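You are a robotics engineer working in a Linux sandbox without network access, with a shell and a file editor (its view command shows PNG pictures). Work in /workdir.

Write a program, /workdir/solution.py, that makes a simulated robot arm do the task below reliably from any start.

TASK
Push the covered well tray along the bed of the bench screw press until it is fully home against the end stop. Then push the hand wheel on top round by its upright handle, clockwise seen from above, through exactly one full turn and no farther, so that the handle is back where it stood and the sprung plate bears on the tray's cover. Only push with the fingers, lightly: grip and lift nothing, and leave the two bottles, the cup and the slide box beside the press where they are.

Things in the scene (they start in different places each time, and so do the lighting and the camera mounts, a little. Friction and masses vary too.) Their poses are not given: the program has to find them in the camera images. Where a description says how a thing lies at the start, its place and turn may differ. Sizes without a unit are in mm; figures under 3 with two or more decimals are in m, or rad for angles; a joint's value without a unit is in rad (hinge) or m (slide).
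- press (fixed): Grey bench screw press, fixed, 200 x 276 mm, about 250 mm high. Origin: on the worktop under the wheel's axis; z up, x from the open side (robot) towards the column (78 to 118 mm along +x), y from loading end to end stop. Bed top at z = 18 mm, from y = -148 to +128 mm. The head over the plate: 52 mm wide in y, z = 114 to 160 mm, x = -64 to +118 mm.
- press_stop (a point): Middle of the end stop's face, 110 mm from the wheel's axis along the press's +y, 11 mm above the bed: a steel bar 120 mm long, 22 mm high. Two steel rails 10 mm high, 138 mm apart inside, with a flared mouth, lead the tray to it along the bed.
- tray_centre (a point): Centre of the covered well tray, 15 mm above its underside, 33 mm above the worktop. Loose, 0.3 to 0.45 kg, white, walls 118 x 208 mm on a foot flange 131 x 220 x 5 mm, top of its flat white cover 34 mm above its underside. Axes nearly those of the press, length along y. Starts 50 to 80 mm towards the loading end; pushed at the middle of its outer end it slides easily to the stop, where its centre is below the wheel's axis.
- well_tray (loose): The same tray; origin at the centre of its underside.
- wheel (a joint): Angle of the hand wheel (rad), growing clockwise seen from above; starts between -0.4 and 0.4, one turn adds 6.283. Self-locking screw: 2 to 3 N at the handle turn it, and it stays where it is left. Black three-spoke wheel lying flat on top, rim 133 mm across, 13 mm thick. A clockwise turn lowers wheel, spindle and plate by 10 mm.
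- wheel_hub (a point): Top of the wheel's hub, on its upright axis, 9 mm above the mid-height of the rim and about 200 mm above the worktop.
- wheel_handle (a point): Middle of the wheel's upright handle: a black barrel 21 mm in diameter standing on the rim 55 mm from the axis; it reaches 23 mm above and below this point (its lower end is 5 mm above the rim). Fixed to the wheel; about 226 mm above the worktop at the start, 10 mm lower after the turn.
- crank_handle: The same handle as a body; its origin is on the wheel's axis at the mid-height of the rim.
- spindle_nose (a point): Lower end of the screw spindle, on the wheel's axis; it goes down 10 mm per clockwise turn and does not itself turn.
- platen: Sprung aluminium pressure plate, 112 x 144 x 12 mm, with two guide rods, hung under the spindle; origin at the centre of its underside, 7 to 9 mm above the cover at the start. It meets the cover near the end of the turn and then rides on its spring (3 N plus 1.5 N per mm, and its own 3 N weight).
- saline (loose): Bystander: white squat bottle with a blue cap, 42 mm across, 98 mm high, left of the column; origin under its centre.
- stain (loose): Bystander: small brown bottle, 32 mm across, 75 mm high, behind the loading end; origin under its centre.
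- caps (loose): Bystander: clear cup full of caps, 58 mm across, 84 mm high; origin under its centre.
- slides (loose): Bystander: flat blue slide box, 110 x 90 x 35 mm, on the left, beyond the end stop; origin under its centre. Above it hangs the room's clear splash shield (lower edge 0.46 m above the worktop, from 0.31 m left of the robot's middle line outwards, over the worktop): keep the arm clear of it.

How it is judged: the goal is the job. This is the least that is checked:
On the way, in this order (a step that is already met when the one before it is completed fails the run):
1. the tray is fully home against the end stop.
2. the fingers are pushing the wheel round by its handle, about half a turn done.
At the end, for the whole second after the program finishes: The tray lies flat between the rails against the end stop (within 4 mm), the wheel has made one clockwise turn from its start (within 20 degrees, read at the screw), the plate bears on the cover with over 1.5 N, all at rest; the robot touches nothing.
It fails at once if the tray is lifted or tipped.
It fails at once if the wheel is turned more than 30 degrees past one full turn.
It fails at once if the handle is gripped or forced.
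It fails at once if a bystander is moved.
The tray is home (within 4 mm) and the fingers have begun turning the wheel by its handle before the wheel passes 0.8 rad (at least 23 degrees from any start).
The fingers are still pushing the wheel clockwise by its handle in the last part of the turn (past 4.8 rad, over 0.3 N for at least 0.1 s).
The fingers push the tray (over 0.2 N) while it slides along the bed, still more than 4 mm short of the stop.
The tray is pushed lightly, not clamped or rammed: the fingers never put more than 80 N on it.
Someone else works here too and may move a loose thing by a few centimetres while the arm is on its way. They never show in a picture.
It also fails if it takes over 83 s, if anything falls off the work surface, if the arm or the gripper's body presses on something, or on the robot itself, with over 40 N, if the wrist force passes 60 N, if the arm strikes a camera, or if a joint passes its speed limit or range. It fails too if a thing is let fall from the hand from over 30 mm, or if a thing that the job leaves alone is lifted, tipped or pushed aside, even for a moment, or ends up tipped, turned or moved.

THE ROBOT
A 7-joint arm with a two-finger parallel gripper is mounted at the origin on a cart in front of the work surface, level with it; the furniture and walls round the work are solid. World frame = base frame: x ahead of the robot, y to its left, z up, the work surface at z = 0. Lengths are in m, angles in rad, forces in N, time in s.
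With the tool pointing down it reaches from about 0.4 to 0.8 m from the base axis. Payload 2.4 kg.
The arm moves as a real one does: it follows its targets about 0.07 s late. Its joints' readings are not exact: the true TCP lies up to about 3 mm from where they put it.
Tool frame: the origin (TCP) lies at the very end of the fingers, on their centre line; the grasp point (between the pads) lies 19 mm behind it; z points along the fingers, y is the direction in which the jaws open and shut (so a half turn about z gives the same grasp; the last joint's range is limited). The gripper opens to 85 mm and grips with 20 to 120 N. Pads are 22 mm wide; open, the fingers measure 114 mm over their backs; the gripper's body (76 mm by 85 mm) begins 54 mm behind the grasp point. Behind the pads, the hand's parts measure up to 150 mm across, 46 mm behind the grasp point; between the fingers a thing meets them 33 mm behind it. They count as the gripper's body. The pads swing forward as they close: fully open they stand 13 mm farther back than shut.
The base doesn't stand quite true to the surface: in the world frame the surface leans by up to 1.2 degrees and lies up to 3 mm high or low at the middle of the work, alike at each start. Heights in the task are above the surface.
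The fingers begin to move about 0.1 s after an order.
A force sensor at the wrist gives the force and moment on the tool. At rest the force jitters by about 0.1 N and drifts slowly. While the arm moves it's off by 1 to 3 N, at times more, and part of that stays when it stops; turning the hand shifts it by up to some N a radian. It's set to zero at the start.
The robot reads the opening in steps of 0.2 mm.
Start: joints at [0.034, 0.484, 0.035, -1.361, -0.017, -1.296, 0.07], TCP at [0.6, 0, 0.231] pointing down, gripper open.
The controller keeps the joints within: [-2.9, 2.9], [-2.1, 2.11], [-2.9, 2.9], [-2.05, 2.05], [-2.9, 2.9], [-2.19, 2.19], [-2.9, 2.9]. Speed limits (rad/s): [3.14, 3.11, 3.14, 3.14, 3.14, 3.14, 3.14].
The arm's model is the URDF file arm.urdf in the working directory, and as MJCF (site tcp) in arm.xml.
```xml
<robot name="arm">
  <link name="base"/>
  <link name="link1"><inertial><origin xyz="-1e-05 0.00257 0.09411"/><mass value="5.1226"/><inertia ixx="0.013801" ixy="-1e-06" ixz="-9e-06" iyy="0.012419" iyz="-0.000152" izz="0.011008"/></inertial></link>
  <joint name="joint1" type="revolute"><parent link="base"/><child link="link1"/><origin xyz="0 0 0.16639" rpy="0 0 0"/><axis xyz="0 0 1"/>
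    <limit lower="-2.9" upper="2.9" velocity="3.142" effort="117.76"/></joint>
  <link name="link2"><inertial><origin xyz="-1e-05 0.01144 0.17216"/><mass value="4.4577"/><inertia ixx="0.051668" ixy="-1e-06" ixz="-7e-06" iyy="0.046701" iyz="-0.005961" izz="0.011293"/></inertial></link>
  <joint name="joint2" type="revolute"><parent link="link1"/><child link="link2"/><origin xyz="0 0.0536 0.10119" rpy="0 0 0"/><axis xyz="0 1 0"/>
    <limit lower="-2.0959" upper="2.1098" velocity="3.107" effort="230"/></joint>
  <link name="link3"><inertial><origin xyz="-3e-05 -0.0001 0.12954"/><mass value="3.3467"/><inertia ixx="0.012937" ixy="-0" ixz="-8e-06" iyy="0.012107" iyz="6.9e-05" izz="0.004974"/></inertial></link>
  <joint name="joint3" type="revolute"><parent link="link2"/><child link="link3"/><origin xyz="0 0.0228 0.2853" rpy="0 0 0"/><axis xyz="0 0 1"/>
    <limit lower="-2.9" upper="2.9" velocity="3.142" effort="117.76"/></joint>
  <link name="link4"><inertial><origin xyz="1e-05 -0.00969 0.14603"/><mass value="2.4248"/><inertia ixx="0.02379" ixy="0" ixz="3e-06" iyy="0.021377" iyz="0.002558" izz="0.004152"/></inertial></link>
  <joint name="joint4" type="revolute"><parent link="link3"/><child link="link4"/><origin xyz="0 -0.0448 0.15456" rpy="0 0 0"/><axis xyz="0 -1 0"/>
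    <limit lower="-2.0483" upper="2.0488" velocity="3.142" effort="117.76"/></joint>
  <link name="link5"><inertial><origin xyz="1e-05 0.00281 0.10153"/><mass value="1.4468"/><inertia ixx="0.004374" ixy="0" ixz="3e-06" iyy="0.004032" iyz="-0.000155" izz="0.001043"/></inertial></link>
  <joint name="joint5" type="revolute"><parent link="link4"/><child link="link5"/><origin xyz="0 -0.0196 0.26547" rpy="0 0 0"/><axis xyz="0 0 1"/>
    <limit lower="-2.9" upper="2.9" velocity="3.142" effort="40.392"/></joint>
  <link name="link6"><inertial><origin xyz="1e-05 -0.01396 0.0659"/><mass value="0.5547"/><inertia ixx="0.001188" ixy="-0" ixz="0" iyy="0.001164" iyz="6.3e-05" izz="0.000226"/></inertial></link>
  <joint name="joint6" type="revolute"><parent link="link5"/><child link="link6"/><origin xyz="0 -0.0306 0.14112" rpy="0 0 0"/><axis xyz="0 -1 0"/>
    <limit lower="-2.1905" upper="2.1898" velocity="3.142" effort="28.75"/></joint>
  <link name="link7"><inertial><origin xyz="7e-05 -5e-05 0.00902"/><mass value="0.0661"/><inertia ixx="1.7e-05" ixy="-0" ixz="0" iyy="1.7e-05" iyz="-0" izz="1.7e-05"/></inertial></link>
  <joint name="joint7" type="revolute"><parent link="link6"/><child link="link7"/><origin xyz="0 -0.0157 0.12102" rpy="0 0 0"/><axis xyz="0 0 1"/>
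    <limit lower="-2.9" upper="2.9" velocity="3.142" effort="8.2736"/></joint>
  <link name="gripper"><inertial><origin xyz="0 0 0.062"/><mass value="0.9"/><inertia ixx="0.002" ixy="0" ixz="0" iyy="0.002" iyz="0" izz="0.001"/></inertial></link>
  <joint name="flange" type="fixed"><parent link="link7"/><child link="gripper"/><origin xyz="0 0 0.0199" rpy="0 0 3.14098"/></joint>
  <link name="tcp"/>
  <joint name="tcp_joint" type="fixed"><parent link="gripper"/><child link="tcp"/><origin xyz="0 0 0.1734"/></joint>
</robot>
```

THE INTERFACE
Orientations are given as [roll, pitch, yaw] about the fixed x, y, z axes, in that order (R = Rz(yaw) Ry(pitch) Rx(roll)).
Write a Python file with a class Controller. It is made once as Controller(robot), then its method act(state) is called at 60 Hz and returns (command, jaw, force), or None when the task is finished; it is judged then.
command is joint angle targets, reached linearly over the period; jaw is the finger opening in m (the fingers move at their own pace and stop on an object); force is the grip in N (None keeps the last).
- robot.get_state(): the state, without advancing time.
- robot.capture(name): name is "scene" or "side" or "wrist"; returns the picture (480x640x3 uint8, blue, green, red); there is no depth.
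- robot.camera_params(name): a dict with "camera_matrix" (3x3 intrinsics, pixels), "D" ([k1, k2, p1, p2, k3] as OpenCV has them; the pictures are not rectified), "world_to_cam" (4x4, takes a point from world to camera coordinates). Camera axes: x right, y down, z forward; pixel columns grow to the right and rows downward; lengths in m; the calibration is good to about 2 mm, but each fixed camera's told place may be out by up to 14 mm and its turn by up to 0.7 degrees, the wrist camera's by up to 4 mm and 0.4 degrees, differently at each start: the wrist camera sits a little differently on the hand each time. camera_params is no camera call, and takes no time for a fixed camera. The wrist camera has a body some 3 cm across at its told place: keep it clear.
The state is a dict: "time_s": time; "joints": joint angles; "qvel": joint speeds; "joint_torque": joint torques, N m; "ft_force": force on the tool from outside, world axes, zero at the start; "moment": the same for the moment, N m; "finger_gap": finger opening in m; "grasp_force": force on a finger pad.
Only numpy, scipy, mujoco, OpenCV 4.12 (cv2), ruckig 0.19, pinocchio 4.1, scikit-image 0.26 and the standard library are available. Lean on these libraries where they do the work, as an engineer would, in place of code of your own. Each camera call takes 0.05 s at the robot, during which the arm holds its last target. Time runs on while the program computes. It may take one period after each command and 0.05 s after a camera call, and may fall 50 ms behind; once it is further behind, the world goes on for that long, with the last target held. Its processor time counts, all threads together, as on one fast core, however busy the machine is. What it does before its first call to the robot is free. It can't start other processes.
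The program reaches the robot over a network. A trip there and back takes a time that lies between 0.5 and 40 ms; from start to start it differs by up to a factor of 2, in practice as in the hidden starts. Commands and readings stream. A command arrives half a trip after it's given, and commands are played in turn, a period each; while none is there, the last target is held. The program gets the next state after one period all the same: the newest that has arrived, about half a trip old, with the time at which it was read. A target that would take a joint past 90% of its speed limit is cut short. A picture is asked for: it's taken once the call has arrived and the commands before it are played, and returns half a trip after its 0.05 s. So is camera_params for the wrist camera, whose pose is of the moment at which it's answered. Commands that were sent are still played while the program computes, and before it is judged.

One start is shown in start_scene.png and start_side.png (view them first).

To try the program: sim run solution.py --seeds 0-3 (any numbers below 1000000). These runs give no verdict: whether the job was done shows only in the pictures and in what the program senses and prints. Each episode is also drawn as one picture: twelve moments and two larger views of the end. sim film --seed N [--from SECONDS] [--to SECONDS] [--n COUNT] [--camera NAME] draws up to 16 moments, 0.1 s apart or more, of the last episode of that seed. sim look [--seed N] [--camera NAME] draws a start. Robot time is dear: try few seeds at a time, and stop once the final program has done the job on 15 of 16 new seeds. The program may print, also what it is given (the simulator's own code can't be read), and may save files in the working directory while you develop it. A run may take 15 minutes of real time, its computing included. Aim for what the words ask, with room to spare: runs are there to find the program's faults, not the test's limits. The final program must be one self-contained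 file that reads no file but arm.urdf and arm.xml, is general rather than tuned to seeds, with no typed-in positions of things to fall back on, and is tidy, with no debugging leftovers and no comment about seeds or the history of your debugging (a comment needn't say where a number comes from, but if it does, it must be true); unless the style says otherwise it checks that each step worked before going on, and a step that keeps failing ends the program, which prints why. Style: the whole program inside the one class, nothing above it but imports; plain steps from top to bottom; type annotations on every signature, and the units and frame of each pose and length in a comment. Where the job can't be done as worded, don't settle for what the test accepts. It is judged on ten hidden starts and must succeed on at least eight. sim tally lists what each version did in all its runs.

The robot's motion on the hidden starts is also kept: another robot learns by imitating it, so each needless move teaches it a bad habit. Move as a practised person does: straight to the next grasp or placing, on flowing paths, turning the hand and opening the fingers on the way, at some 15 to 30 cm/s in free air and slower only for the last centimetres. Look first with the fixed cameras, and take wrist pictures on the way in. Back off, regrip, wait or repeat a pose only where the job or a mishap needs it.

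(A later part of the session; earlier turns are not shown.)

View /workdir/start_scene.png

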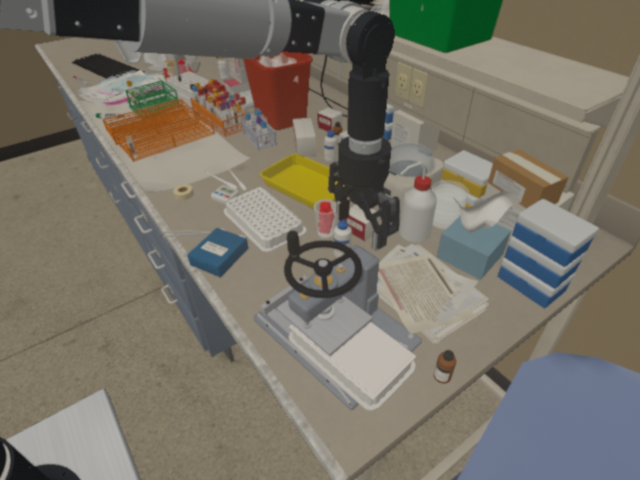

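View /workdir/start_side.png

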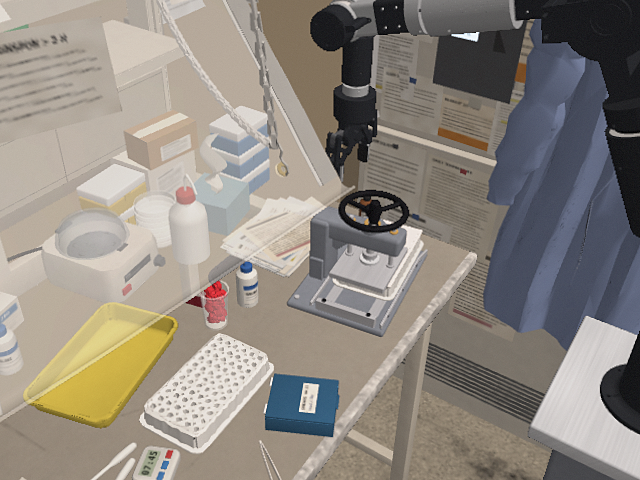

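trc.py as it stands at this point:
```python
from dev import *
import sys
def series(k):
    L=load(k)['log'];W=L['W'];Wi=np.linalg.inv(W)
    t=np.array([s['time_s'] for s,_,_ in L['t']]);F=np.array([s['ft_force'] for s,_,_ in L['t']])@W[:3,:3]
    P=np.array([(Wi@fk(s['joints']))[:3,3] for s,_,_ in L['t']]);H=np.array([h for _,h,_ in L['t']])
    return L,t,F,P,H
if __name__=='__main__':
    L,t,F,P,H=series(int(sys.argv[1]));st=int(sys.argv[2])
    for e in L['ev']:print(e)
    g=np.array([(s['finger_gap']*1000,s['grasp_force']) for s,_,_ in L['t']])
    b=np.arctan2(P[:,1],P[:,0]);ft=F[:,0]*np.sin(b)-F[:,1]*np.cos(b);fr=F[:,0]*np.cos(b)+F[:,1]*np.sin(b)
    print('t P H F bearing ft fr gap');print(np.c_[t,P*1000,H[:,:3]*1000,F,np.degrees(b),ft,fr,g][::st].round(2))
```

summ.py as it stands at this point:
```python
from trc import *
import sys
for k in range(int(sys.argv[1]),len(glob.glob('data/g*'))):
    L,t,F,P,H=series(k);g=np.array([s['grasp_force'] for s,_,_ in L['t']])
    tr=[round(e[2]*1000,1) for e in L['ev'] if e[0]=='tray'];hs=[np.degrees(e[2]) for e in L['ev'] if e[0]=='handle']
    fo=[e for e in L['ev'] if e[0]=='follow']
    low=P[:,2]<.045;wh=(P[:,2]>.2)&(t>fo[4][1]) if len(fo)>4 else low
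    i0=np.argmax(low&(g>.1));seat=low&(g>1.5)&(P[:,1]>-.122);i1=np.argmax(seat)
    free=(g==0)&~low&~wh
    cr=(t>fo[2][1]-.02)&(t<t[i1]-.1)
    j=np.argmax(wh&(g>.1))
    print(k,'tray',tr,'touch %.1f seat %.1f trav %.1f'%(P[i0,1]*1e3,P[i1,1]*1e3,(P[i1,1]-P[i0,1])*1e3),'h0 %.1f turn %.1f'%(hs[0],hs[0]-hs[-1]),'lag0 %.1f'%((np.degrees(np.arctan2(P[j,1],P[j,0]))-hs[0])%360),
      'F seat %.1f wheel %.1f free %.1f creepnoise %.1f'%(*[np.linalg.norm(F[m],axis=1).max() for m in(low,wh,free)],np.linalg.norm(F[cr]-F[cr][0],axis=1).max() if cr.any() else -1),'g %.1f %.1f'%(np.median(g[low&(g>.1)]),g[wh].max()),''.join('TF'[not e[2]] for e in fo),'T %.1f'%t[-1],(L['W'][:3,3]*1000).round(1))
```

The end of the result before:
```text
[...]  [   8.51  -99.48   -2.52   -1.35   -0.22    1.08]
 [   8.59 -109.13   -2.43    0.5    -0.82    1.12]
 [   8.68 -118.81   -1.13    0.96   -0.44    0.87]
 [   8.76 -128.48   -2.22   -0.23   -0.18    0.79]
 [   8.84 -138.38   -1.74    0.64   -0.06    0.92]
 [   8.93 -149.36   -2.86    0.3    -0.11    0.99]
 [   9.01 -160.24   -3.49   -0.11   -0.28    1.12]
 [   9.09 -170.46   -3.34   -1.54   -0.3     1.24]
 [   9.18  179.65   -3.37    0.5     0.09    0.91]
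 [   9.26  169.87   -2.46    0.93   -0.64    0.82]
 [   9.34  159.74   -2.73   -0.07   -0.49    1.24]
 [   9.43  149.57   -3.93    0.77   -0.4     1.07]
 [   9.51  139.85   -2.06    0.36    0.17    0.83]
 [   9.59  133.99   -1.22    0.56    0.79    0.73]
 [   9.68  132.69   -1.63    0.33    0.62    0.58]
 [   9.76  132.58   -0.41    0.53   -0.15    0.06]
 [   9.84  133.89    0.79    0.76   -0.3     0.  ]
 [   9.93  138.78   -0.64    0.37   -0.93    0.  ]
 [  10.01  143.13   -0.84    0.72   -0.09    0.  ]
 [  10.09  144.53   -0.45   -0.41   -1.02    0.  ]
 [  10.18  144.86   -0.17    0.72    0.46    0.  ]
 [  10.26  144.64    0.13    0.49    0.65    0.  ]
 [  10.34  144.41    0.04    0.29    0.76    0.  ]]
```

```bash
cd /workdir; python - <<'E'
from trc import *
L,t,F,P,H=series(15);g=np.array([s['grasp_force'] for s,_,_ in L['t']]);m=(t>6.85)&(t<7.4)
V=np.gradient(P,t,axis=0)*1000;gap=np.array([s['finger_gap'] for s,_,_ in L['t']])*1000
b=np.degrees(np.arctan2(P[:,1],P[:,0]))
print(np.c_[t,b,P*1000,np.hypot(P[:,0],P[:,1])*1000,V[:,:2],F,g,gap][m].round(2))
for k in range(6,16):
    L,t,F,P,H=series(k);g=np.array([s['grasp_force'] for s,_,_ in L['t']]);b=np.degrees(np.arctan2(P[:,1],P[:,0]));m=(P[:,2]>.2)&(g>.1)
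    print(k,' '.join('%.1f'%g[m&(abs(b-x)<=7.5)].max() if (m&(abs(b-x)<=7.5)).any() else ' - ' for x in range(120,-181,-15)))
E
sim film --seed 12 --from 6.8 --to 7.5 --n 8 --camera wrist
```

```text
[[   6.86   97.77   -8.56   62.74  228.73   63.32  126.38   18.19   -2.87   -1.81    1.61    1.36    0.  ]
 [   6.88   95.83   -6.42   62.96  228.6    63.28  126.23   10.94   -3.33   -1.54    0.88    1.41    0.  ]
 [   6.89   93.93   -4.34   63.1   228.5    63.25  125.21    8.01   -3.34   -1.31    0.53    1.46    0.  ]
 [   6.91   92.04   -2.25   63.22  228.36   63.26  127.92    4.76   -3.74   -0.6     1.89    1.47    0.  ]
 [   6.92   90.07   -0.08   63.26  228.31   63.26  128.7     0.09   -3.32   -0.47    1.26    1.4     0.  ]
 [   6.94   88.15    2.04   63.23  228.21   63.26  128.7    -1.94   -3.05   -0.67    0.83    1.34    0.  ]
 [   6.96   86.19    4.21   63.2   228.09   63.34  128.86   -4.53   -2.98    0.81    0.45    0.98    0.  ]
 [   6.98   84.26    6.34   63.08  228.01   63.39  128.06   -7.71   -2.98    0.07    0.36    1.34    0.  ]
 [   6.99   82.32    8.48   62.94  227.92   63.51  128.87  -11.15   -2.68    0.63    0.52    1.07    0.  ]
 [   7.01   80.38   10.63   62.71  227.88   63.6   128.24  -14.31   -3.16    0.68    0.54    1.09    0.  ]
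 [   7.02   78.46   12.75   62.46  227.84   63.75  127.94  -18.91   -2.91    0.3     0.44    1.03    0.  ]
 [   7.04   76.5    14.9    62.07  227.78   63.84  127.49  -24.08   -2.22    0.73   -1.26    0.97    0.  ]
 [   7.06   74.59   17.     61.66  227.73   63.96  121.46  -31.06   -1.19    1.78   -1.04    1.07   -0.  ]
 [   7.08   72.76   18.94   61.04  227.66   63.91  112.04  -45.89   -4.43   -1.02    0.82    2.16    0.  ]
 [   7.09   70.97   20.74   60.13  227.54   63.6   104.85  -60.26   -4.47   -2.66    1.74    2.65    0.  ]
 [   7.11   69.19   22.43   59.03  227.44   63.15  101.94  -65.07   -6.48   -3.17    2.      2.75    0.  ]
 [   7.12   67.39   24.14   57.96  227.27   62.79  105.01  -64.43   -7.91   -3.94    2.96    3.05    0.  ]
 [   7.14   65.48   25.94   56.88  227.18   62.52  111.21  -57.28   -8.08   -3.53    2.05    2.71    0.  ]
 [   7.16   63.59   27.84   56.05  227.11   62.59  114.41  -51.53   -7.31   -2.31    0.68    2.2     0.  ]
 [   7.18   61.66   29.75   55.16  226.99   62.68  117.17  -52.86   -7.64   -1.69    0.62    2.15    0.  ]
 [   7.19   59.68   31.75   54.29  226.94   62.89  118.71  -53.79   -5.63   -0.5     2.19    1.6     0.  ]
 [   7.21   57.73   33.71   53.37  226.86   63.12  117.49  -55.66   -5.31   -0.13    1.16    1.43    0.  ]
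 [   7.22   55.78   35.66   52.43  226.87   63.41  114.98  -58.49   -4.03    1.27    0.55    1.41    0.  ]
 [   7.24   53.86   37.55   51.42  226.84   63.67  111.49  -64.36   -4.26    0.62    1.05    1.15   -0.  ]
 [   7.26   51.94   39.38   50.29  226.84   63.87  106.95  -70.04   -4.4     0.86    0.61    1.08   -0.  ]
 [   7.28   50.06   41.11   49.09  226.83   64.03  103.23  -77.25   -3.85    1.25    0.05    1.06   -0.  ]
 [   7.29   48.09   42.83   47.71  226.84   64.11  101.56  -85.72   -3.64    1.67    0.3     1.01   -0.  ]
 [   7.31   46.1    44.49   46.23  226.88   64.16   95.96  -92.97   -3.08    1.47    0.4     0.98   -0.  ]
 [   7.32   44.11   46.02   44.61  226.87   64.1    91.51 -100.92   -2.16    1.19    0.59    0.93   -0.  ]
 [   7.34   42.04   47.55   42.86  226.9    64.01   88.68 -107.52   -1.3     1.4     0.72    0.86   -0.  ]
 [   7.36   39.96   48.97   41.03  226.88   63.89   85.84 -115.87   -2.53    2.11    1.37    1.     -0.  ]
 [   7.38   37.73   50.4    39.    226.89   63.73   81.09 -121.92   -2.17    2.28    0.89    0.93   -0.  ]
 [   7.39   35.57   51.68   36.96  226.89   63.54   73.87 -125.6    -1.97    1.76    1.48    1.03   -0.  ]]
6 1.0 1.2 1.8 1.7 1.2 1.0 1.1 1.4 1.2 1.6 1.0 0.9 1.0 1.2 1.8 1.6 1.2 1.0 1.1 1.3 1.2
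7 1.1 1.2 1.0 1.8 1.2 1.0 1.2 1.3 1.2 1.3 1.1 0.9 1.1 1.2 1.5 1.5 1.1 1.0 1.1 1.3 1.2
8 1.0 1.2 1.1 2.0 1.3 1.0 1.1 1.4 1.5 0.9 1.6 0.9 1.1 1.2 1.8 1.5 0.9 1.0 1.1 1.3 1.0
9 1.1 1.3 1.2 2.0 1.3 1.0 1.1 1.4 1.2 1.6 1.3 0.9 1.1 1.2 1.8 1.5 1.1 1.0 1.1 1.3 1.1
10 1.1 1.3 1.1 1.9 1.4 1.0 1.1 1.3 1.2 1.6 1.0 0.9 1.0 1.2 1.8 1.5 1.1 1.0 1.1 1.3 1.2
11 1.0 1.2 1.1 2.0 1.1 1.0 1.1 1.4 1.2 1.8 1.4 0.9 1.1 1.3 1.1 2.1 1.1 1.0 1.2 1.3 1.1
12 1.0 1.2 1.1 1.8 1.2 1.0 1.1 1.4 1.3 1.7 1.3 1.0 1.1 1.2 1.5 1.5 1.0 1.0 1.1 1.3 1.1
13 1.1 1.3 1.1 2.0 1.3 1.0 1.1 1.4 1.3 1.6 1.3 0.9 1.2 1.3 1.8 1.5 1.0 1.0 1.1 1.3 1.1
14 1.1 1.3 1.2 2.1 1.3 0.9 1.1 1.3 1.1 1.7 1.0 0.9 1.0 1.2 1.7 1.5 1.1 0.9 1.1 1.4 1.3
15 1.0 1.4 1.5 2.8 3.0 1.1 1.1 1.4 1.1 1.3 1.0 0.9 1.0 1.1 1.3 1.1 0.9 0.9 1.0 1.2 1.1
picture: /workdir/pics/part_1_12.png
```

```bash
cd /workdir; sed -i 's/FINGER_Z = HANDLE_Z + 0.004  # .*/FINGER_Z = HANDLE_Z + 0.008  # the TCP before the turn: the slim fingertips meet the handle/' solution.py; sh mk.sh; sim run logged.py --seeds 11-12 | grep -v drawn; python summ.py 16; cat > gp.py <<'E'
from trc import *
for k in range(int(sys.argv[1]),len(glob.glob('data/g*'))):
    L,t,F,P,H=series(k);g=np.array([s['grasp_force'] for s,_,_ in L['t']]);b=np.degrees(np.arctan2(P[:,1],P[:,0]));m=(P[:,2]>.2)&(g>.1);i=np.flatnonzero(m)
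    print(k,' '.join('%.1f'%g[m&(abs(b-x)<=7.5)].max() if (m&(abs(b-x)<=7.5)).any() else ' - ' for x in range(120,-181,-15)),'contact share %.2f'%m[i[0]:i[-1]].mean(),'Fz mean %.1f'%F[m,2].mean())
E
python gp.py 15
```

```text
seed 11: ran (11.96 s, 0.2 s of it while the program computed)
  peaks (forces smoothed over 0.04 s; joint_speed as a share of its limit): {'wrist_N': 8.66, 'joint_speed': 0.19}
  printed:
    Done: wheel turned 360 degrees, tray 0.5 mm from the stop.
    log 17
seed 12: ran (11.81 s, 0.28 s of it while the program computed)
  peaks (forces smoothed over 0.04 s; joint_speed as a share of its limit): {'wrist_N': 7.2, 'joint_speed': 0.2}
  printed:
    Done: wheel turned 360 degrees, tray 0.5 mm from the stop.
    log 16
2 run
16 tray [np.float64(-72.5), np.float64(-73.5), np.float64(-0.5), np.float64(-0.5)] touch -187.2 seat -114.3 trav 72.9 h0 113.5 turn 359.8 lag0 19.3 F seat 7.4 wheel 8.2 free 2.8 creepnoise 1.3 g 0.5 2.6 TTTFTTTT T 10.4 [511.8 130.4  -1.4]
17 tray [np.float64(-51.5), np.float64(-52.5), np.float64(0.5), np.float64(0.5)] touch -164.5 seat -112.9 trav 51.6 h0 112.0 turn 359.8 lag0 19.2 F seat 9.6 wheel 6.8 free 3.8 creepnoise 1.5 g 0.5 2.3 TTTFTTTT T 10.5 [511.9 -14.5  -1.6]
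15 1.0 1.4 1.5 2.8 3.0 1.1 1.1 1.4 1.1 1.3 1.0 0.9 1.0 1.1 1.3 1.1 0.9 0.9 1.0 1.2 1.1 contact share 1.00 Fz mean 0.3
16 1.0 1.4 1.4 2.6 2.6 1.1 1.1 1.4 1.2 1.5 1.1 0.9 1.0 1.1 1.2 1.4 0.9 0.9 1.0 1.2 1.0 contact share 1.00 Fz mean 0.3
17 1.1 1.3 1.4 2.3 1.9 1.0 1.1 1.4 1.1 1.4 1.0 0.9 1.1 1.2 1.3 1.3 0.9 0.9 1.1 1.3 1.3 contact share 1.00 Fz mean 0.2
```

```bash
cd /workdir; sed -n '28,72p;305,500p' solution.py; awk 'length>120' solution.py; python - <<'E'
import ast
t=ast.parse(open('solution.py').read())
print([type(n).__name__ for n in t.body])
for f in ast.walk(t):
    if isinstance(f,ast.FunctionDef):
        a=f.args.args+([f.args.vararg] if f.args.vararg else [])
        if f.returns is None or any(x.annotation is None and x.arg!='self' for x in a): print('unannotated',f.name)
E
```

```text
    Command = tuple[np.ndarray, float, float]
    View = dict[str, np.ndarray]

    PERIOD = 1 / 60  # s
    TRIES = 3

    # The press and the tray: m, press frame.
    RIM_Z = 0.191  # mid-height of the rim before the turn
    HANDLE_Z = 0.226  # middle of the handle before the turn
    HANDLE_ORBIT = 0.055  # wheel's axis to handle's axis
    HANDLE_RADIUS = 0.0105
    LEAD = 0.010  # drop of the wheel per turn
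    HOME_Y = -0.114  # the TCP when the leaning fingers hold the tray against the stop

    # The shut fingertips: half sizes in m along the tool's x and y.
    TIP = np.array([0.0103, 0.0073])

    # The hand's path: m and rad, press frame.
    PUSH_Z = 0.035  # between the tray's flange and its cover
    PUSH_TILT = 0.26  # leans the gripper's body away from the wheel
    LOOK_Z = 0.105  # where the wrist camera checks the tray on the way down
    STAND_OFF = 0.030  # the fingers come down this far behind the tray
    SEAT_ZONE = 0.006  # the stop is felt for within this of where it was seen
    TURN_TILT = 0.15  # leans the wrist away from the splash shield
    FINGER_Z = HANDLE_Z + 0.008  # the TCP before the turn: the slim fingertips meet the handle
    FINGER_ORBIT = 0.062  # outside the handle's orbit, so that friction cannot wedge it
    RUN_UP = 0.22  # arc between joining the orbit and meeting the handle

    # Speeds in m/s, forces in N.
    FREE_SPEED = 0.25
    SWING_SPEED = 0.15
    TURN_SPEED = 0.13
    LOOK_SPEED = 0.10
    PUSH_SPEED = 0.07
    TOUCH_SPEED = 0.045
    SEAT_SPEED = 0.010
    SEAT_FORCE = 4.5
    BUMP_FORCE = 15.0
    GRIP_FORCE = 20.0

    # What counts as done.
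    TRAY_TOLERANCE = 0.003  # m along the bed
    TURN_TOLERANCE = np.radians(8)  # rad

    def __init__(self, robot: Any) -> None:
        mujoco.mj_kinematics(self.model, self.data)
        site = self.data.site("tcp")
        return np.r_[np.c_[site.xmat.reshape(3, 3), site.xpos], [[0, 0, 0, 1]]]

    @staticmethod
    def transform(poses: np.ndarray | list[float]) -> np.ndarray:
        """4x4 matrices for rows of shift (m) and rotation vector (rad)."""
        poses = np.array(poses, float)
        matrices = np.tile(np.eye(4), poses.shape[:-1] + (1, 1))
        matrices[..., :3, :3] = Rotation.from_rotvec(poses[..., 3:]).as_matrix()
        matrices[..., :3, 3] = poses[..., :3]
        return matrices

    def grid(self, *axes: float | np.ndarray) -> np.ndarray:
        """4x4 matrices for all combinations of three shifts (m) and three rotations (rad)."""
        return self.transform(np.stack(np.meshgrid(*axes, indexing="ij"), axis=-1).reshape(-1, 6))

    # ----------------------------------------------------------------- seeing

    def look(self, camera: str) -> View:
        picture = self.robot.capture(camera).astype(np.float32) / 128
        return {**self.lenses[camera], "picture": cv2.GaussianBlur(picture, (0, 0), 0.7)}

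    def see_ring(self, view: View) -> np.ndarray:
        """Centre of the wheel's black rim: x, y in m, world frame."""
        cell, corner, size = 0.002, np.array([0.3, -0.4]), (300, 400)  # the arm's reach, m and cells
        to_camera = view["world_to_cam"][:3]
        plane = np.c_[cell * to_camera[:, :2], to_camera @ [*corner, self.RIM_Z, 1]]
        maps = cv2.initUndistortRectifyMap(view["camera_matrix"], view["D"], np.linalg.inv(plane), np.eye(3),
                                           size, cv2.CV_32FC1)
        grey = np.log(cv2.cvtColor(view["picture"], cv2.COLOR_BGR2GRAY) + 0.1)
        from_above = cv2.remap(grey, *maps, cv2.INTER_LINEAR, borderMode=cv2.BORDER_REPLICATE)
        ring = np.abs(cell * np.hypot(*np.mgrid[-42:43, -42:43]) - 0.060) < 0.008
        match = cv2.matchTemplate(from_above, -ring.astype(np.float32), cv2.TM_CCOEFF_NORMED)
        return corner + cell * (np.array(cv2.minMaxLoc(match)[3]) + 42)

    def see_press(self, view: View, guesses: np.ndarray, gap: float,
                  shift_sd: float) -> tuple[np.ndarray, float]:
        """camera_from_press (m) and its share of matched edges. `guesses` lie about `gap` px apart,
        and the best of them is good to `shift_sd` (m)."""
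        sparse = self.press_edges(guesses[len(guesses) // 2])[::2]
        best = guesses[self.score(view, sparse, guesses, gap).argmax()]
        edges = self.press_edges(best)
        reaches = (2 * gap + 2, 2 * gap, gap + 2, 4, 3, 2)  # px
        return max((self.fit(view, edges, guess, shift_sd, 0.015, reaches)
                    for guess in best @ self.grid(0, 0, 0, 0, 0, np.radians([-1.5, 0, 1.5]))), key=lambda fit: fit[1])

    def see_handle(self, views: dict[str, View], bearings: np.ndarray, start: float | None) -> float:
        """The handle's bearing (rad) among `bearings`; given `start`, the wheel has sunk by its turn since."""
        edges = self.wheel_edges()
        for gap in (2, 1):  # px, coarse then fine
            wheels = np.zeros((len(bearings), 6))  # m and rad, press frame
            wheels[:, 2] = 0 if start is None else self.LEAD * (bearings - start) / (2 * np.pi)
            wheels[:, 5] = bearings
            scores = sum(self.score(view, edges, self.camera_from_press[name] @ self.transform(wheels), gap)
                         for name, view in views.items())
            best = bearings[scores.argmax()]
            bearings = best + np.radians(np.arange(-6, 6.1, 0.25))
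        if scores.max() < 0.2 * len(views):
            raise RuntimeError("the wheel's handle cannot be made out in the pictures")
        return best

    def see_tray(self, view: View, camera_from_press: np.ndarray) -> float:
        """The tray's place along the bed: m from home along the press's y, negative when short of it."""
        # The outer ends of cover and flange at home (mm, press frame), on the half the fingers leave in view.
        edges = np.r_[self.line((0, -104.7, 52), (50, -104.7, 52), -1, spacing=2.5),
                      self.line((0, -110.5, 22), (45, -110.5, 22), -1, spacing=3)]
        offsets = np.arange(-0.135, 0.008, 0.0005)  # m along y
        scores = self.score(view, edges, camera_from_press @ self.grid(0, offsets, 0, 0, 0, 0), 1.5)
        if scores.max() < 0.2:
            raise RuntimeError("the tray cannot be made out in the picture")
        return offsets[scores.argmax()]

    def score(self, view: View, edges: np.ndarray, poses: np.ndarray, gap: float) -> np.ndarray:
        """How well `edges` match the picture, up to 1, under each of `poses` (camera from part)."""
        _, pixels, normals, _ = self.project(view, edges, poses)
        return np.tanh(self.contrast(view, pixels, normals * gap, edges[:, 7]) / 0.3).mean(axis=1)

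    def fit(self, view: View, edges: np.ndarray, guess: np.ndarray, shift_sd: float, turn_sd: float,
            reaches: tuple[float, ...]) -> tuple[np.ndarray, float]:
        """Refines `guess` (camera from part), good to `shift_sd` (m) and `turn_sd` (rad), by snapping
        `edges` to the picture within each of `reaches` (px). Also gives the share of edges that snapped."""
        prior = np.repeat([shift_sd, turn_sd], 3) ** -2.0
        change, pose = np.zeros(6), guess  # m and rad, the part's frame
        for reach in reaches:
            points, pixels, normals, slopes = self.project(view, edges, pose)
            offsets = np.arange(-reach, reach + 0.1, 0.25)  # px along each normal
            probes = pixels + offsets[:, None, None] * normals
            contrast = self.contrast(view, probes, 0.8 * normals, edges[:, 7])
            peak = (contrast * np.exp(-0.25 * (offsets[:, None] / reach) ** 2)).argmax(axis=0)
            inside = np.all((pixels > 0) & (pixels < view["picture"].shape[1::-1]), axis=1)
            found = inside & (contrast.max(axis=0) > 0.03) & (peak > 0) & (peak < len(offsets) - 1)
            by_shift = np.einsum("ni,nij->nj", normals, slopes) @ pose[:3, :3]
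            jacobian = np.c_[by_shift, np.cross((points - pose[:3, 3]) @ pose[:3, :3], by_shift)]
            misses = offsets[peak]  # px
            for _ in range(8):
                weighted = jacobian.T * 0.3 * found / (1 + (4 * misses / reach) ** 2) ** 2
                step = np.linalg.solve(weighted @ jacobian + np.diag(prior), weighted @ offsets[peak] - prior * change)
                misses = offsets[peak] - jacobian @ step
            change += step
            pose = guess @ self.transform(change)
        return pose, np.sum(found & (np.abs(misses) < 1)) / max(1, inside.sum())

    @staticmethod
    def project(view: View, edges: np.ndarray, poses: np.ndarray) -> tuple[np.ndarray, ...]:
        """For `edges` under `poses` (camera from part): their points (m, camera frame), pixels,
        unit normals in the picture, and the pixels' derivatives by the points (px/m)."""
        turns = np.swapaxes(poses[..., :3, :3], -1, -2)
        points = edges[:, :3] @ turns + poses[..., None, :3, 3]
        normals = np.cross(points, edges[:, 3:6] @ turns)
        points = points + edges[:, 6:7] * normals / np.linalg.norm(normals, axis=-1, keepdims=True)
        normals = normals[..., :2] / np.linalg.norm(normals[..., :2], axis=-1, keepdims=True)
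        pixels, slopes = cv2.projectPoints(points.reshape(-1, 3), np.zeros(3), np.zeros(3),
                                           view["camera_matrix"], view["D"])
        return points, pixels.reshape(normals.shape), normals, slopes[:, 3:6].reshape(normals.shape + (3,))

    @staticmethod
    def contrast(view: View, pixels: np.ndarray, reach: np.ndarray, signs: np.ndarray) -> np.ndarray:
        """The step in the picture from `pixels` - `reach` to `pixels` + `reach` (px), in the sense of `signs`."""
        after, before = (cv2.remap(view["picture"], (pixels + side * reach).astype(np.float32), None,
                                   cv2.INTER_LINEAR, borderMode=cv2.BORDER_REPLICATE) for side in (1, -1))
        step = after - before
        return np.where(signs == 0, np.sqrt(np.mean(step ** 2, axis=-1)), signs * step.mean(axis=-1))

    # ----------------------------------------------- the parts' outlines, in mm

    @staticmethod
    def line(start: tuple[float, ...], end: tuple[float, ...], sign: int,
             radius: float = 0, spacing: float = 5) -> np.ndarray:
        """Edges along a straight line; all lengths in mm, in the part's frame."""
        span = np.subtract(end, start)
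        count = max(1, int(np.linalg.norm(span) / spacing))
        points = start + span * (np.arange(count)[:, None] + 0.5) / count
        return np.c_[points / 1000, np.tile([*span / np.linalg.norm(span), radius / 1000, sign], (count, 1))]

    def rod(self, start: tuple[float, ...], end: tuple[float, ...], radius: float) -> np.ndarray:
        """Edges on both sides of a black rod; all lengths in mm, in the part's frame."""
        return np.r_[self.line(start, end, 1, radius), self.line(end, start, 1, radius)]

    def rim_edges(self, count: int) -> np.ndarray:
        """The wheel's rim as `count` points on each side, press frame."""
        bearings = np.linspace(0, 2 * np.pi, count, endpoint=False)
        cos, sin, one = np.cos(bearings), np.sin(bearings), np.ones(count)
        return np.vstack([np.c_[0.0596 * cos, 0.0596 * sin, self.RIM_Z * one, -way * sin, way * cos, 0 * one,
                                0.0064 * one, one] for way in (1, -1)])

    def wheel_edges(self) -> np.ndarray:
        """Rim, spokes and handle in the press frame, with the handle at bearing 0."""
        spokes = [self.rod((20 * cos, 20 * sin, 191), (50 * cos, 50 * sin, 191), 4.5)
                  for cos, sin in ((1, 0), (-0.5, 0.866), (-0.5, -0.866))]
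        return np.vstack([self.rim_edges(15), *spokes, self.rod((55, 0, 207), (55, 0, 245), 10)])

    def press_edges(self, camera_from_press: np.ndarray) -> np.ndarray:
        """Rim, end stop, bed and plate in the press frame, as far as the camera can see them."""
        eye = np.linalg.inv(camera_from_press)[:3, 3]  # m, press frame
        parts = [self.rim_edges(60), *(self.line((-56, y, 40), (56, y, 40), 0) for y in (110, 122))]
        for x0, x1, y0, y1, low, high in ((-80, 120, -148, 128, 8, 14), (-55.5, 55.5, -71.5, 71.5, 63, 73)):
            corners = [(x0, y0), (x1, y0), (x1, y1), (x0, y1), (x0, y0)]
            facing = (eye[1] < y0 / 1000, eye[0] > x1 / 1000, eye[1] > y1 / 1000, eye[0] < x0 / 1000)
            for start, end, near in zip(corners, corners[1:], facing):
                z = low if near else high  # a slab's outline is its lower edge on the near side
                parts.append(self.line((*start, z), (*end, z), int(near))[1:-1])
        edges = np.vstack(parts)

        # Opposite corners of the head, column, plate, stop and the tray's track, which hide edges.
        boxes = np.array([[(-63, -25, 115), (117, 25, 159)], [(79, -32, 19), (117, 32, 159)],
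                          [(-54, -70, 62), (54, 70, 70)], [(-59, 111, 19), (59, 120, 39)],
                          [(-61, -186, 21), (61, 53, 51)]]) / 1000
        points = edges[:, None, None, :3]
        crossings = (boxes - points) / (eye - points)
        enter, leave = crossings.min(axis=2).max(axis=2), crossings.max(axis=2).min(axis=2)
        return edges[~np.any((enter < leave) & (leave > 0), axis=1)]

    def pad_edges(self, opening: float) -> np.ndarray:
        """The grey flanks of the two open finger pads (`opening` in m), tool frame."""
        inner, outer = 500 * opening + 1.3, 500 * opening + 6.3
        x, root, tip = 11, -50.5, -17.7
        parts = []
        for side in (1, -1):
            a, b, c, d = ((x, side * y, z) for y, z in ((inner, root), (inner, tip), (outer, tip), (outer, root)))
            parts += [self.line(a, b, side, spacing=2), self.line(b, c, 0, spacing=1),
                      self.line(c, d, 0, spacing=2), self.line(d, a, side, spacing=1)]
        return np.vstack(parts)
['ImportFrom', 'ImportFrom', 'Import', 'Import', 'Import', 'ImportFrom', 'ImportFrom', 'ImportFrom', 'ImportFrom', 'ClassDef']
```

```bash
cd /workdir; python - <<'E'
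s=open('solution.py').read()
def rep(a,b):
    global s
    assert s.count(a)==1,a
    s=s.replace(a,b)
rep("    # ----------------------------------------------- the parts' outlines, in mm","    # ---------------------------------------------------- the parts' outlines")
rep('''points on each side, press frame."""''','''points on each side: m, press frame."""''')
rep('''"""Rim, spokes and handle in the press frame, with the handle at bearing 0."""''','''"""Rim, spokes and handle with the handle at bearing 0; figures in mm, press frame."""''')
rep('''"""Rim, end stop, bed and plate in the press frame, as far as the camera can see them."""''','''"""Rim, end stop, bed and plate, as far as the camera can see them; figures in mm, press frame."""''')
rep("500 * opening + 6.3\n","500 * opening + 6.3  # mm, tool y\n")
rep("11, -50.5, -17.7\n","11, -50.5, -17.7  # mm, tool x and z\n")
rep("(300, 400)  # the arm's reach, m and cells","(300, 400)  # searched area: m, world frame; cells")
rep("- 0.060) < 0.008\n","- 0.060) < 0.008  # radii in m\n")
rep("0.0005)  # m along y","0.0005)  # m along the press's y")
rep('''"""4x4 matrices for rows of shift (m) and rotation vector (rad)."""''','''"""4x4 matrices for rows of shift (m) and rotation vector (rad), both in the parent frame."""''')
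open('solution.py','w').write(s)
E
cat > s4.py <<'E'
exec(open('stress.py').read().split('for k in range')[0])
for k in range(len(glob.glob('data/g*'))):
    d=load(k);c,v=run(d);b=np.radians(np.arange(0,360,3));w=np.zeros((120,6));w[:,5]=b
    sc=sum(c.score(v[n],c.wheel_edges(),c.camera_from_press[n]@c.transform(w),2) for n in v)/2
    i=sc.argmax();r=np.roll(sc,-i);o=[k,i*3,'%.3f next %.3f'%(r[0],r[10:-10].max())]
    if 'log' in d:
        L=d['log'];c.robot=Fake({n:([p for p in L['pics'] if p[0]==n][-1][1],) for n in v});v={n:c.look(n) for n in v}
        tu=np.radians(np.arange(-30,420,3));w=np.zeros((150,6));w[:,5]=b[i]-tu;w[:,2]=-.01*tu/6.283
        sc=sum(c.score(v[n],c.wheel_edges(),c.camera_from_press[n]@c.transform(w),2) for n in v)/2;j=sc.argmax()
        o+=['end',round(np.degrees(tu[j])),'%.3f next %.3f'%(sc[j],sc[abs(np.arange(150)-j)>10].max())]
    print(*o)
E
python s4.py
```

```text
0 147 0.834 next 0.720
1 126 0.807 next 0.667
2 135 0.774 next 0.655
3 120 0.819 next 0.732
4 114 0.771 next 0.681
5 135 0.823 next 0.694
6 135 0.773 next 0.655 end 360 0.803 next 0.554
7 135 0.781 next 0.665 end 357 0.772 next 0.537
8 114 0.849 next 0.704 end 357 0.812 next 0.506
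9 111 0.860 next 0.723 end 360 0.854 next 0.593
10 111 0.828 next 0.719 end 357 0.820 next 0.615
11 132 0.710 next 0.581 end 357 0.743 next 0.428
12 132 0.805 next 0.724 end 357 0.822 next 0.532
13 123 0.860 next 0.758 end 360 0.854 next 0.622
14 111 0.827 next 0.694 end 360 0.827 next 0.536
15 114 0.849 next 0.704 end 360 0.821 next 0.526
16 114 0.849 next 0.704 end 360 0.822 next 0.534
17 111 0.828 next 0.719 end 357 0.821 next 0.619
```

```bash
cd /workdir; sim run solution.py --seeds 100-107 | grep -v printed
```

```text
seed 100: ran (11.75 s, 0.24 s of it while the program computed)
  peaks (forces smoothed over 0.04 s; joint_speed as a share of its limit): {'wrist_N': 6.6, 'joint_speed': 0.19}
    Done: wheel turned 360 degrees, tray 1.0 mm from the stop.
seed 101: ran (11.76 s, 0.32 s of it while the program computed)
  peaks (forces smoothed over 0.04 s; joint_speed as a share of its limit): {'wrist_N': 7.36, 'joint_speed': 0.24}
    Done: wheel turned 358 degrees, tray 0.5 mm from the stop.
seed 102: ran (11.23 s, 0.11 s of it while the program computed)
  peaks (forces smoothed over 0.04 s; joint_speed as a share of its limit): {'wrist_N': 7.34, 'joint_speed': 0.26}
    Done: wheel turned 357 degrees, tray 1.0 mm from the stop.
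seed 103: ran (12.23 s, 0.32 s of it while the program computed)
  peaks (forces smoothed over 0.04 s; joint_speed as a share of its limit): {'wrist_N': 6.63, 'joint_speed': 0.22}
    Done: wheel turned 359 degrees, tray 0.0 mm from the stop.
seed 104: ran (11.58 s, 0.16 s of it while the program computed)
  peaks (forces smoothed over 0.04 s; joint_speed as a share of its limit): {'wrist_N': 6.48, 'joint_speed': 0.29}
    Done: wheel turned 358 degrees, tray 0.0 mm from the stop.
seed 105: ran (11.77 s, 0.27 s of it while the program computed)
  peaks (forces smoothed over 0.04 s; joint_speed as a share of its limit): {'wrist_N': 7.16, 'joint_speed': 0.25}
    Done: wheel turned 357 degrees, tray 0.0 mm from the stop.
seed 106: ran (12.08 s, 0.31 s of it while the program computed)
  peaks (forces smoothed over 0.04 s; joint_speed as a share of its limit): {'wrist_N': 6.75, 'joint_speed': 0.21}
    Done: wheel turned 358 degrees, tray 0.5 mm from the stop.
seed 107: ran (11.76 s, 0.32 s of it while the program computed)
  peaks (forces smoothed over 0.04 s; joint_speed as a share of its limit): {'wrist_N': 7.47, 'joint_speed': 0.29}
    Done: wheel turned 357 degrees, tray 0.0 mm from the stop.
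seed 100 drawn, picture: /workdir/pics/film_26_100.png
seed 101 drawn, picture: /workdir/pics/film_26_101.png
seed 102 drawn, picture: /workdir/pics/film_26_102.png
seed 103 drawn, picture: /workdir/pics/film_26_103.png
seed 104 drawn, picture: /workdir/pics/film_26_104.png
seed 105 drawn, picture: /workdir/pics/film_26_105.png
seed 106 drawn, picture: /workdir/pics/film_26_106.png
seed 107 drawn, picture: /workdir/pics/film_26_107.png
8 run
```

```bash
cd /workdir; sim run solution.py --seeds 108-115 | grep -v -e printed -e drawn; python - <<'E'
import cv2,glob,numpy as np
T=[]
for s in range(100,116):
    im=cv2.imread(glob.glob(f'pics/film_*_{s}.png')[0])
    a,b=im[0:225,0:300],im[450:675,900:1200]
    z=lambda x:cv2.resize(x[65:215,75:225],None,fx=1.6,fy=1.6,interpolation=cv2.INTER_CUBIC)
    T.append(np.hstack([z(a),z(b),z(cv2.convertScaleAbs(cv2.absdiff(a,b),alpha=3)),cv2.resize(im[675:975,120:495],(300,240),interpolation=cv2.INTER_AREA)]))
cv2.imwrite('pics/a.png',np.hstack([np.vstack(T[:8]),np.vstack(T[8:])]))
E
sim tally solution.py
```

View /workdir/pics/a.png

```text
seed 108: ran (11.92 s, 0.29 s of it while the program computed)
  peaks (forces smoothed over 0.04 s; joint_speed as a share of its limit): {'wrist_N': 7.52, 'joint_speed': 0.22}
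    Done: wheel turned 359 degrees, tray 0.0 mm from the stop.
seed 109: ran (11.67 s, 0.32 s of it while the program computed)
  peaks (forces smoothed over 0.04 s; joint_speed as a share of its limit): {'wrist_N': 7.28, 'joint_speed': 0.22}
    Done: wheel turned 359 degrees, tray 0.5 mm from the stop.
seed 110: ran (11.67 s, 0.32 s of it while the program computed)
  peaks (forces smoothed over 0.04 s; joint_speed as a share of its limit): {'wrist_N': 6.7, 'joint_speed': 0.22}
    Done: wheel turned 362 degrees, tray 0.0 mm from the stop.
seed 111: ran (11.52 s, 0.34 s of it while the program computed)
  peaks (forces smoothed over 0.04 s; joint_speed as a share of its limit): {'wrist_N': 6.6, 'joint_speed': 0.29}
    Done: wheel turned 358 degrees, tray 0.0 mm from the stop.
seed 112: ran (11.69 s, 0.34 s of it while the program computed)
  peaks (forces smoothed over 0.04 s; joint_speed as a share of its limit): {'wrist_N': 6.21, 'joint_speed': 0.19}
    Done: wheel turned 357 degrees, tray 0.5 mm from the stop.
seed 113: ran (11.84 s, 0.38 s of it while the program computed)
  peaks (forces smoothed over 0.04 s; joint_speed as a share of its limit): {'wrist_N': 7.08, 'joint_speed': 0.26}
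    Done: wheel turned 360 degrees, tray 0.0 mm from the stop.
seed 114: ran (11.76 s, 0.39 s of it while the program computed)
  peaks (forces smoothed over 0.04 s; joint_speed as a share of its limit): {'wrist_N': 6.32, 'joint_speed': 0.26}
    Done: wheel turned 360 degrees, tray 0.0 mm from the stop.
seed 115: ran (11.62 s, 0.26 s of it while the program computed)
  peaks (forces smoothed over 0.04 s; joint_speed as a share of its limit): {'wrist_N': 6.79, 'joint_speed': 0.22}
    Done: wheel turned 358 degrees, tray 0.0 mm from the stop.
8 run
version 1, grab.py: 6 runs, on seeds 0-5; peak wrist force 0 N, highest fall 0 mm, largest shift of a thing to be left alone 0 mm
version 2, logged.py: 7 runs, on seeds 2,10-15; peak wrist force 8 N, highest fall 0 mm, largest shift of a thing to be left alone 0 mm
version 3, fault_True.py: 1 runs, on seeds 20; peak wrist force 8 N, highest fall 0 mm, largest shift of a thing to be left alone 0 mm
version 4, fault_False.py: 1 runs, on seeds 21; peak wrist force 8 N, highest fall 0 mm, largest shift of a thing to be left alone 0 mm
version 5, logged.py: 1 runs, on seeds 12; peak wrist force 7 N, highest fall 0 mm, largest shift of a thing to be left alone 0 mm
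version 6, logged.py: 2 runs, on seeds 11-12; peak wrist force 9 N, highest fall 0 mm, largest shift of a thing to be left alone 0 mm
version 7, solution.py as it stands: 16 runs, on seeds 100-115; peak wrist force 8 N, highest fall 0 mm, largest shift of a thing to be left alone 0 mm
```

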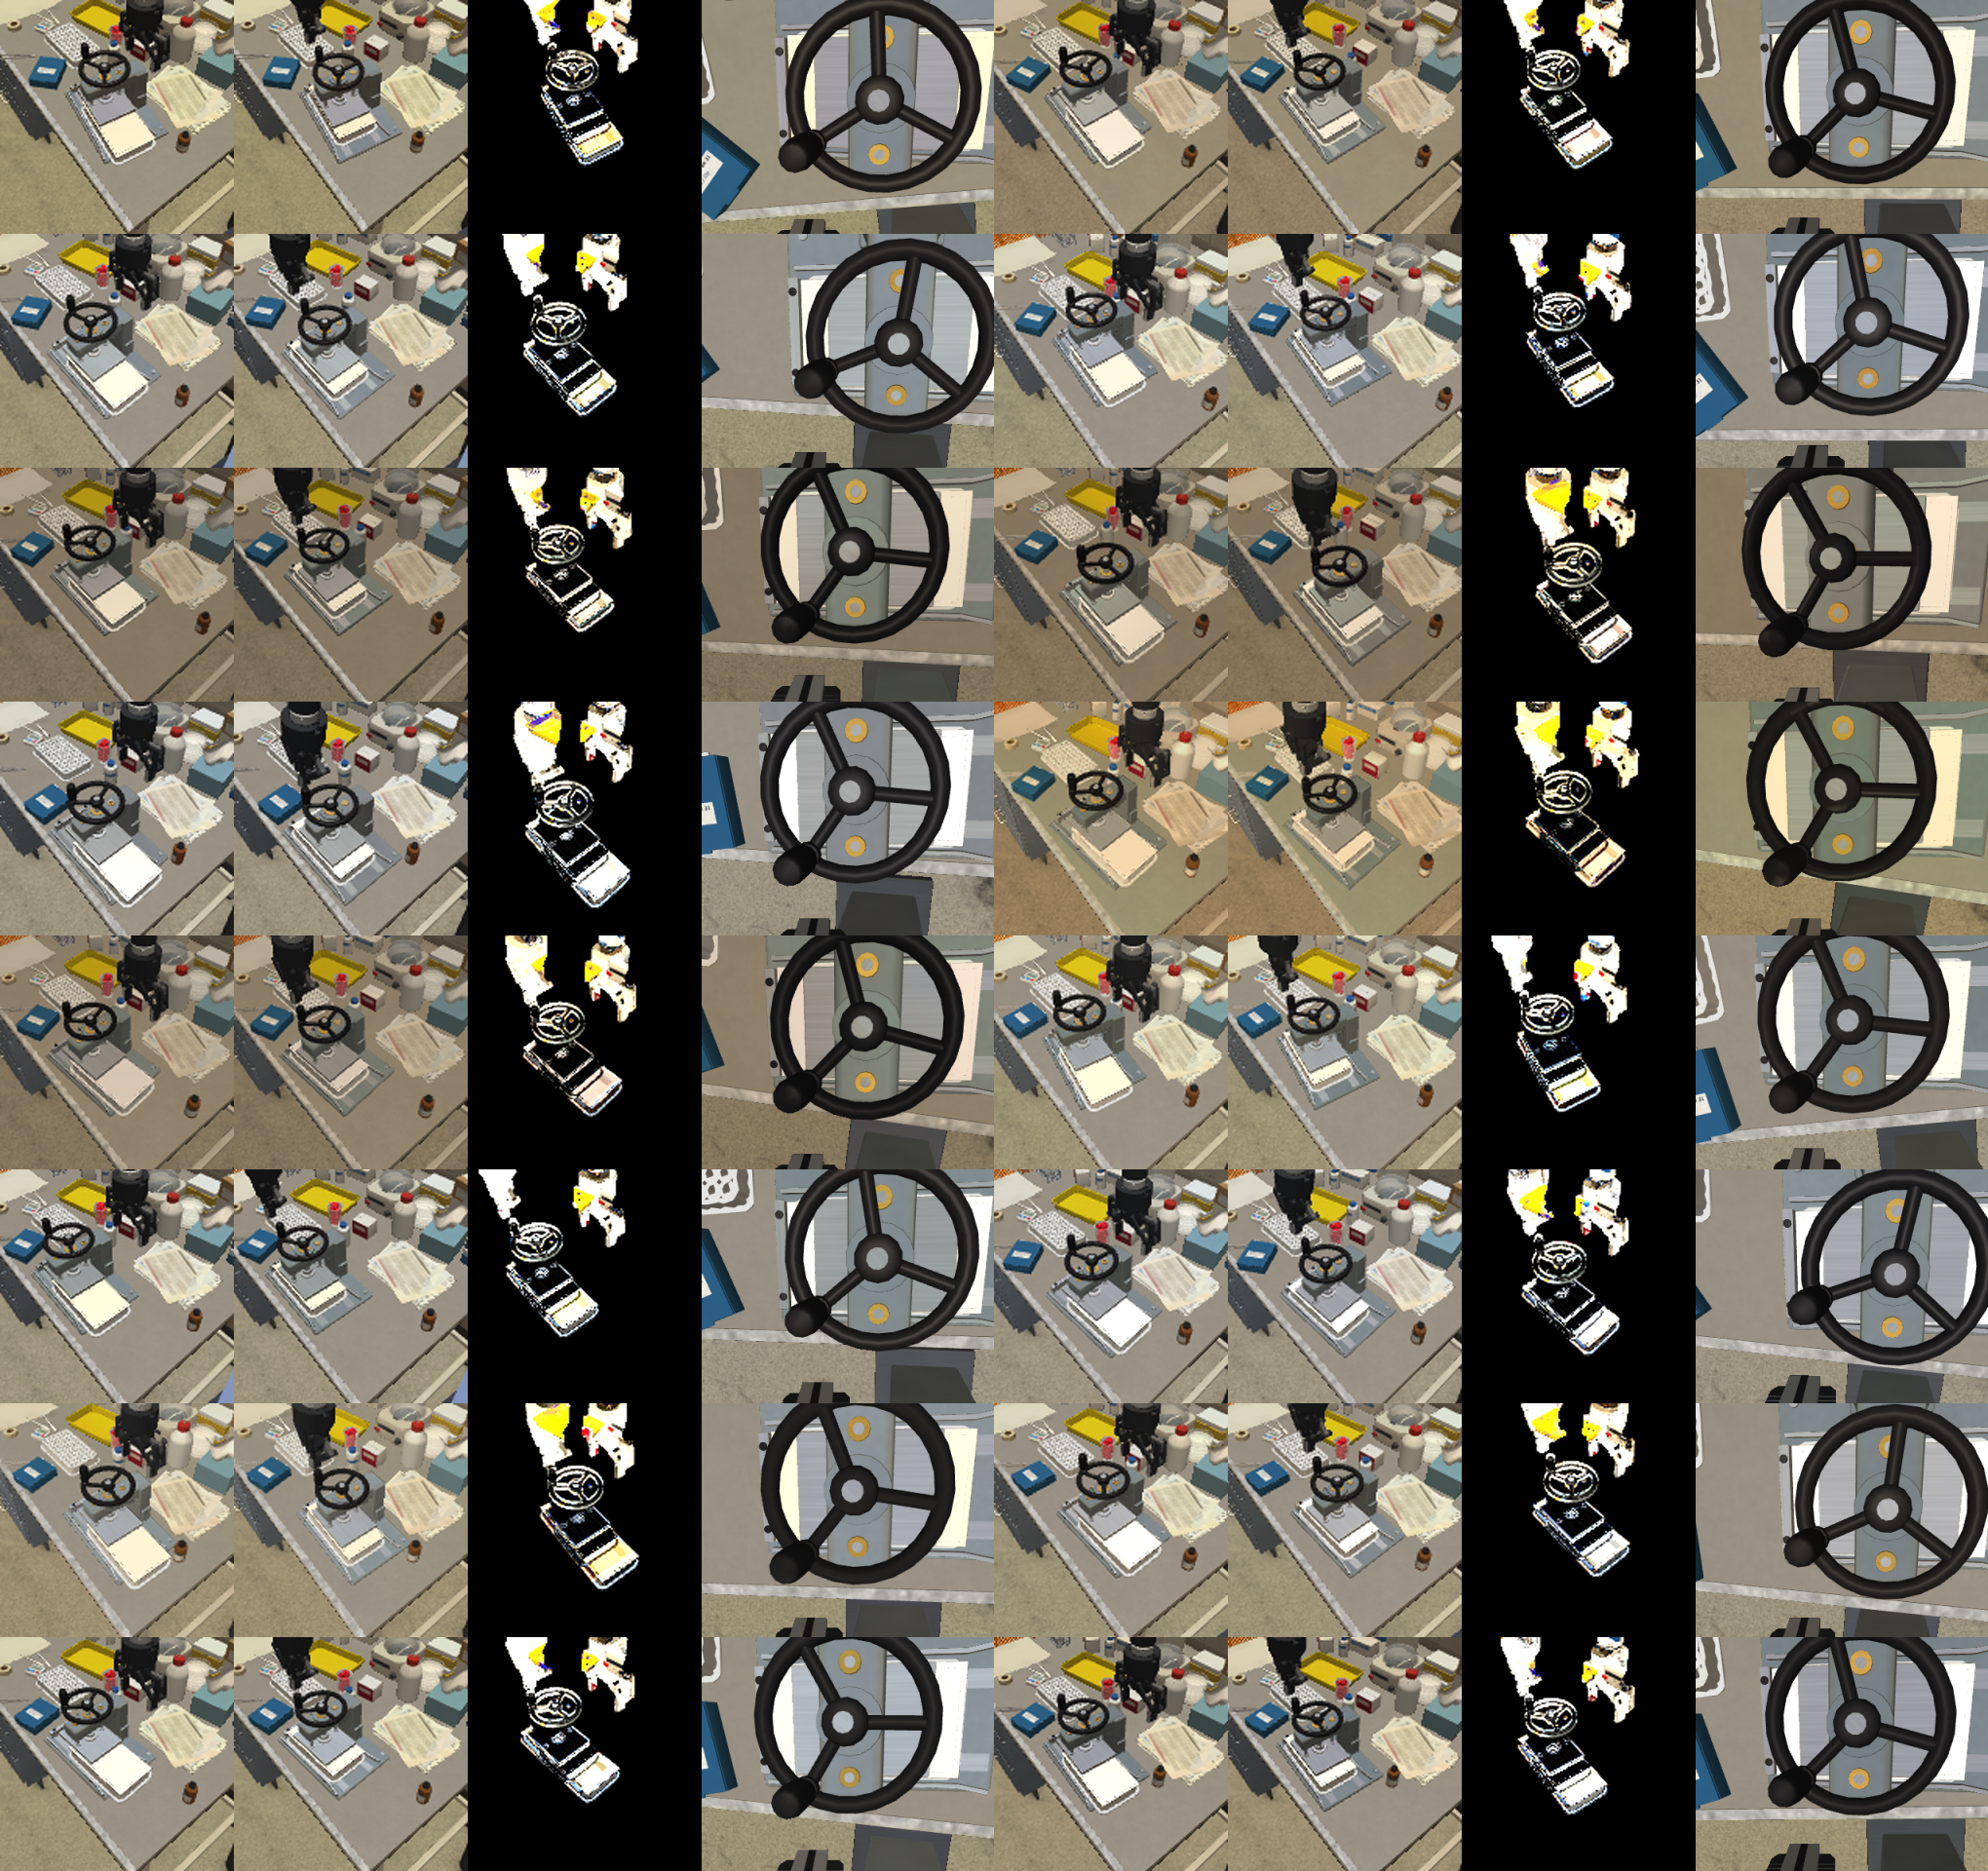

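```bash
cd /workdir; mkdir -p scratch; mv ba.py dev.py dry.py fault_*.py gp.py grab.py logged.py mk.sh off.py s2.py s3.py s4.py stress.py summ.py trc.py vis.py data scratch/; rm -rf __pycache__; ls; sim tally solution.py | tail -1
```

```text
arm.urdf
arm.xml
pics
scratch
solution.py
start_scene.png
start_side.png
version 7, solution.py as it stands: 16 runs, on seeds 100-115; peak wrist force 8 N, highest fall 0 mm, largest shift of a thing to be left alone 0 mm
```

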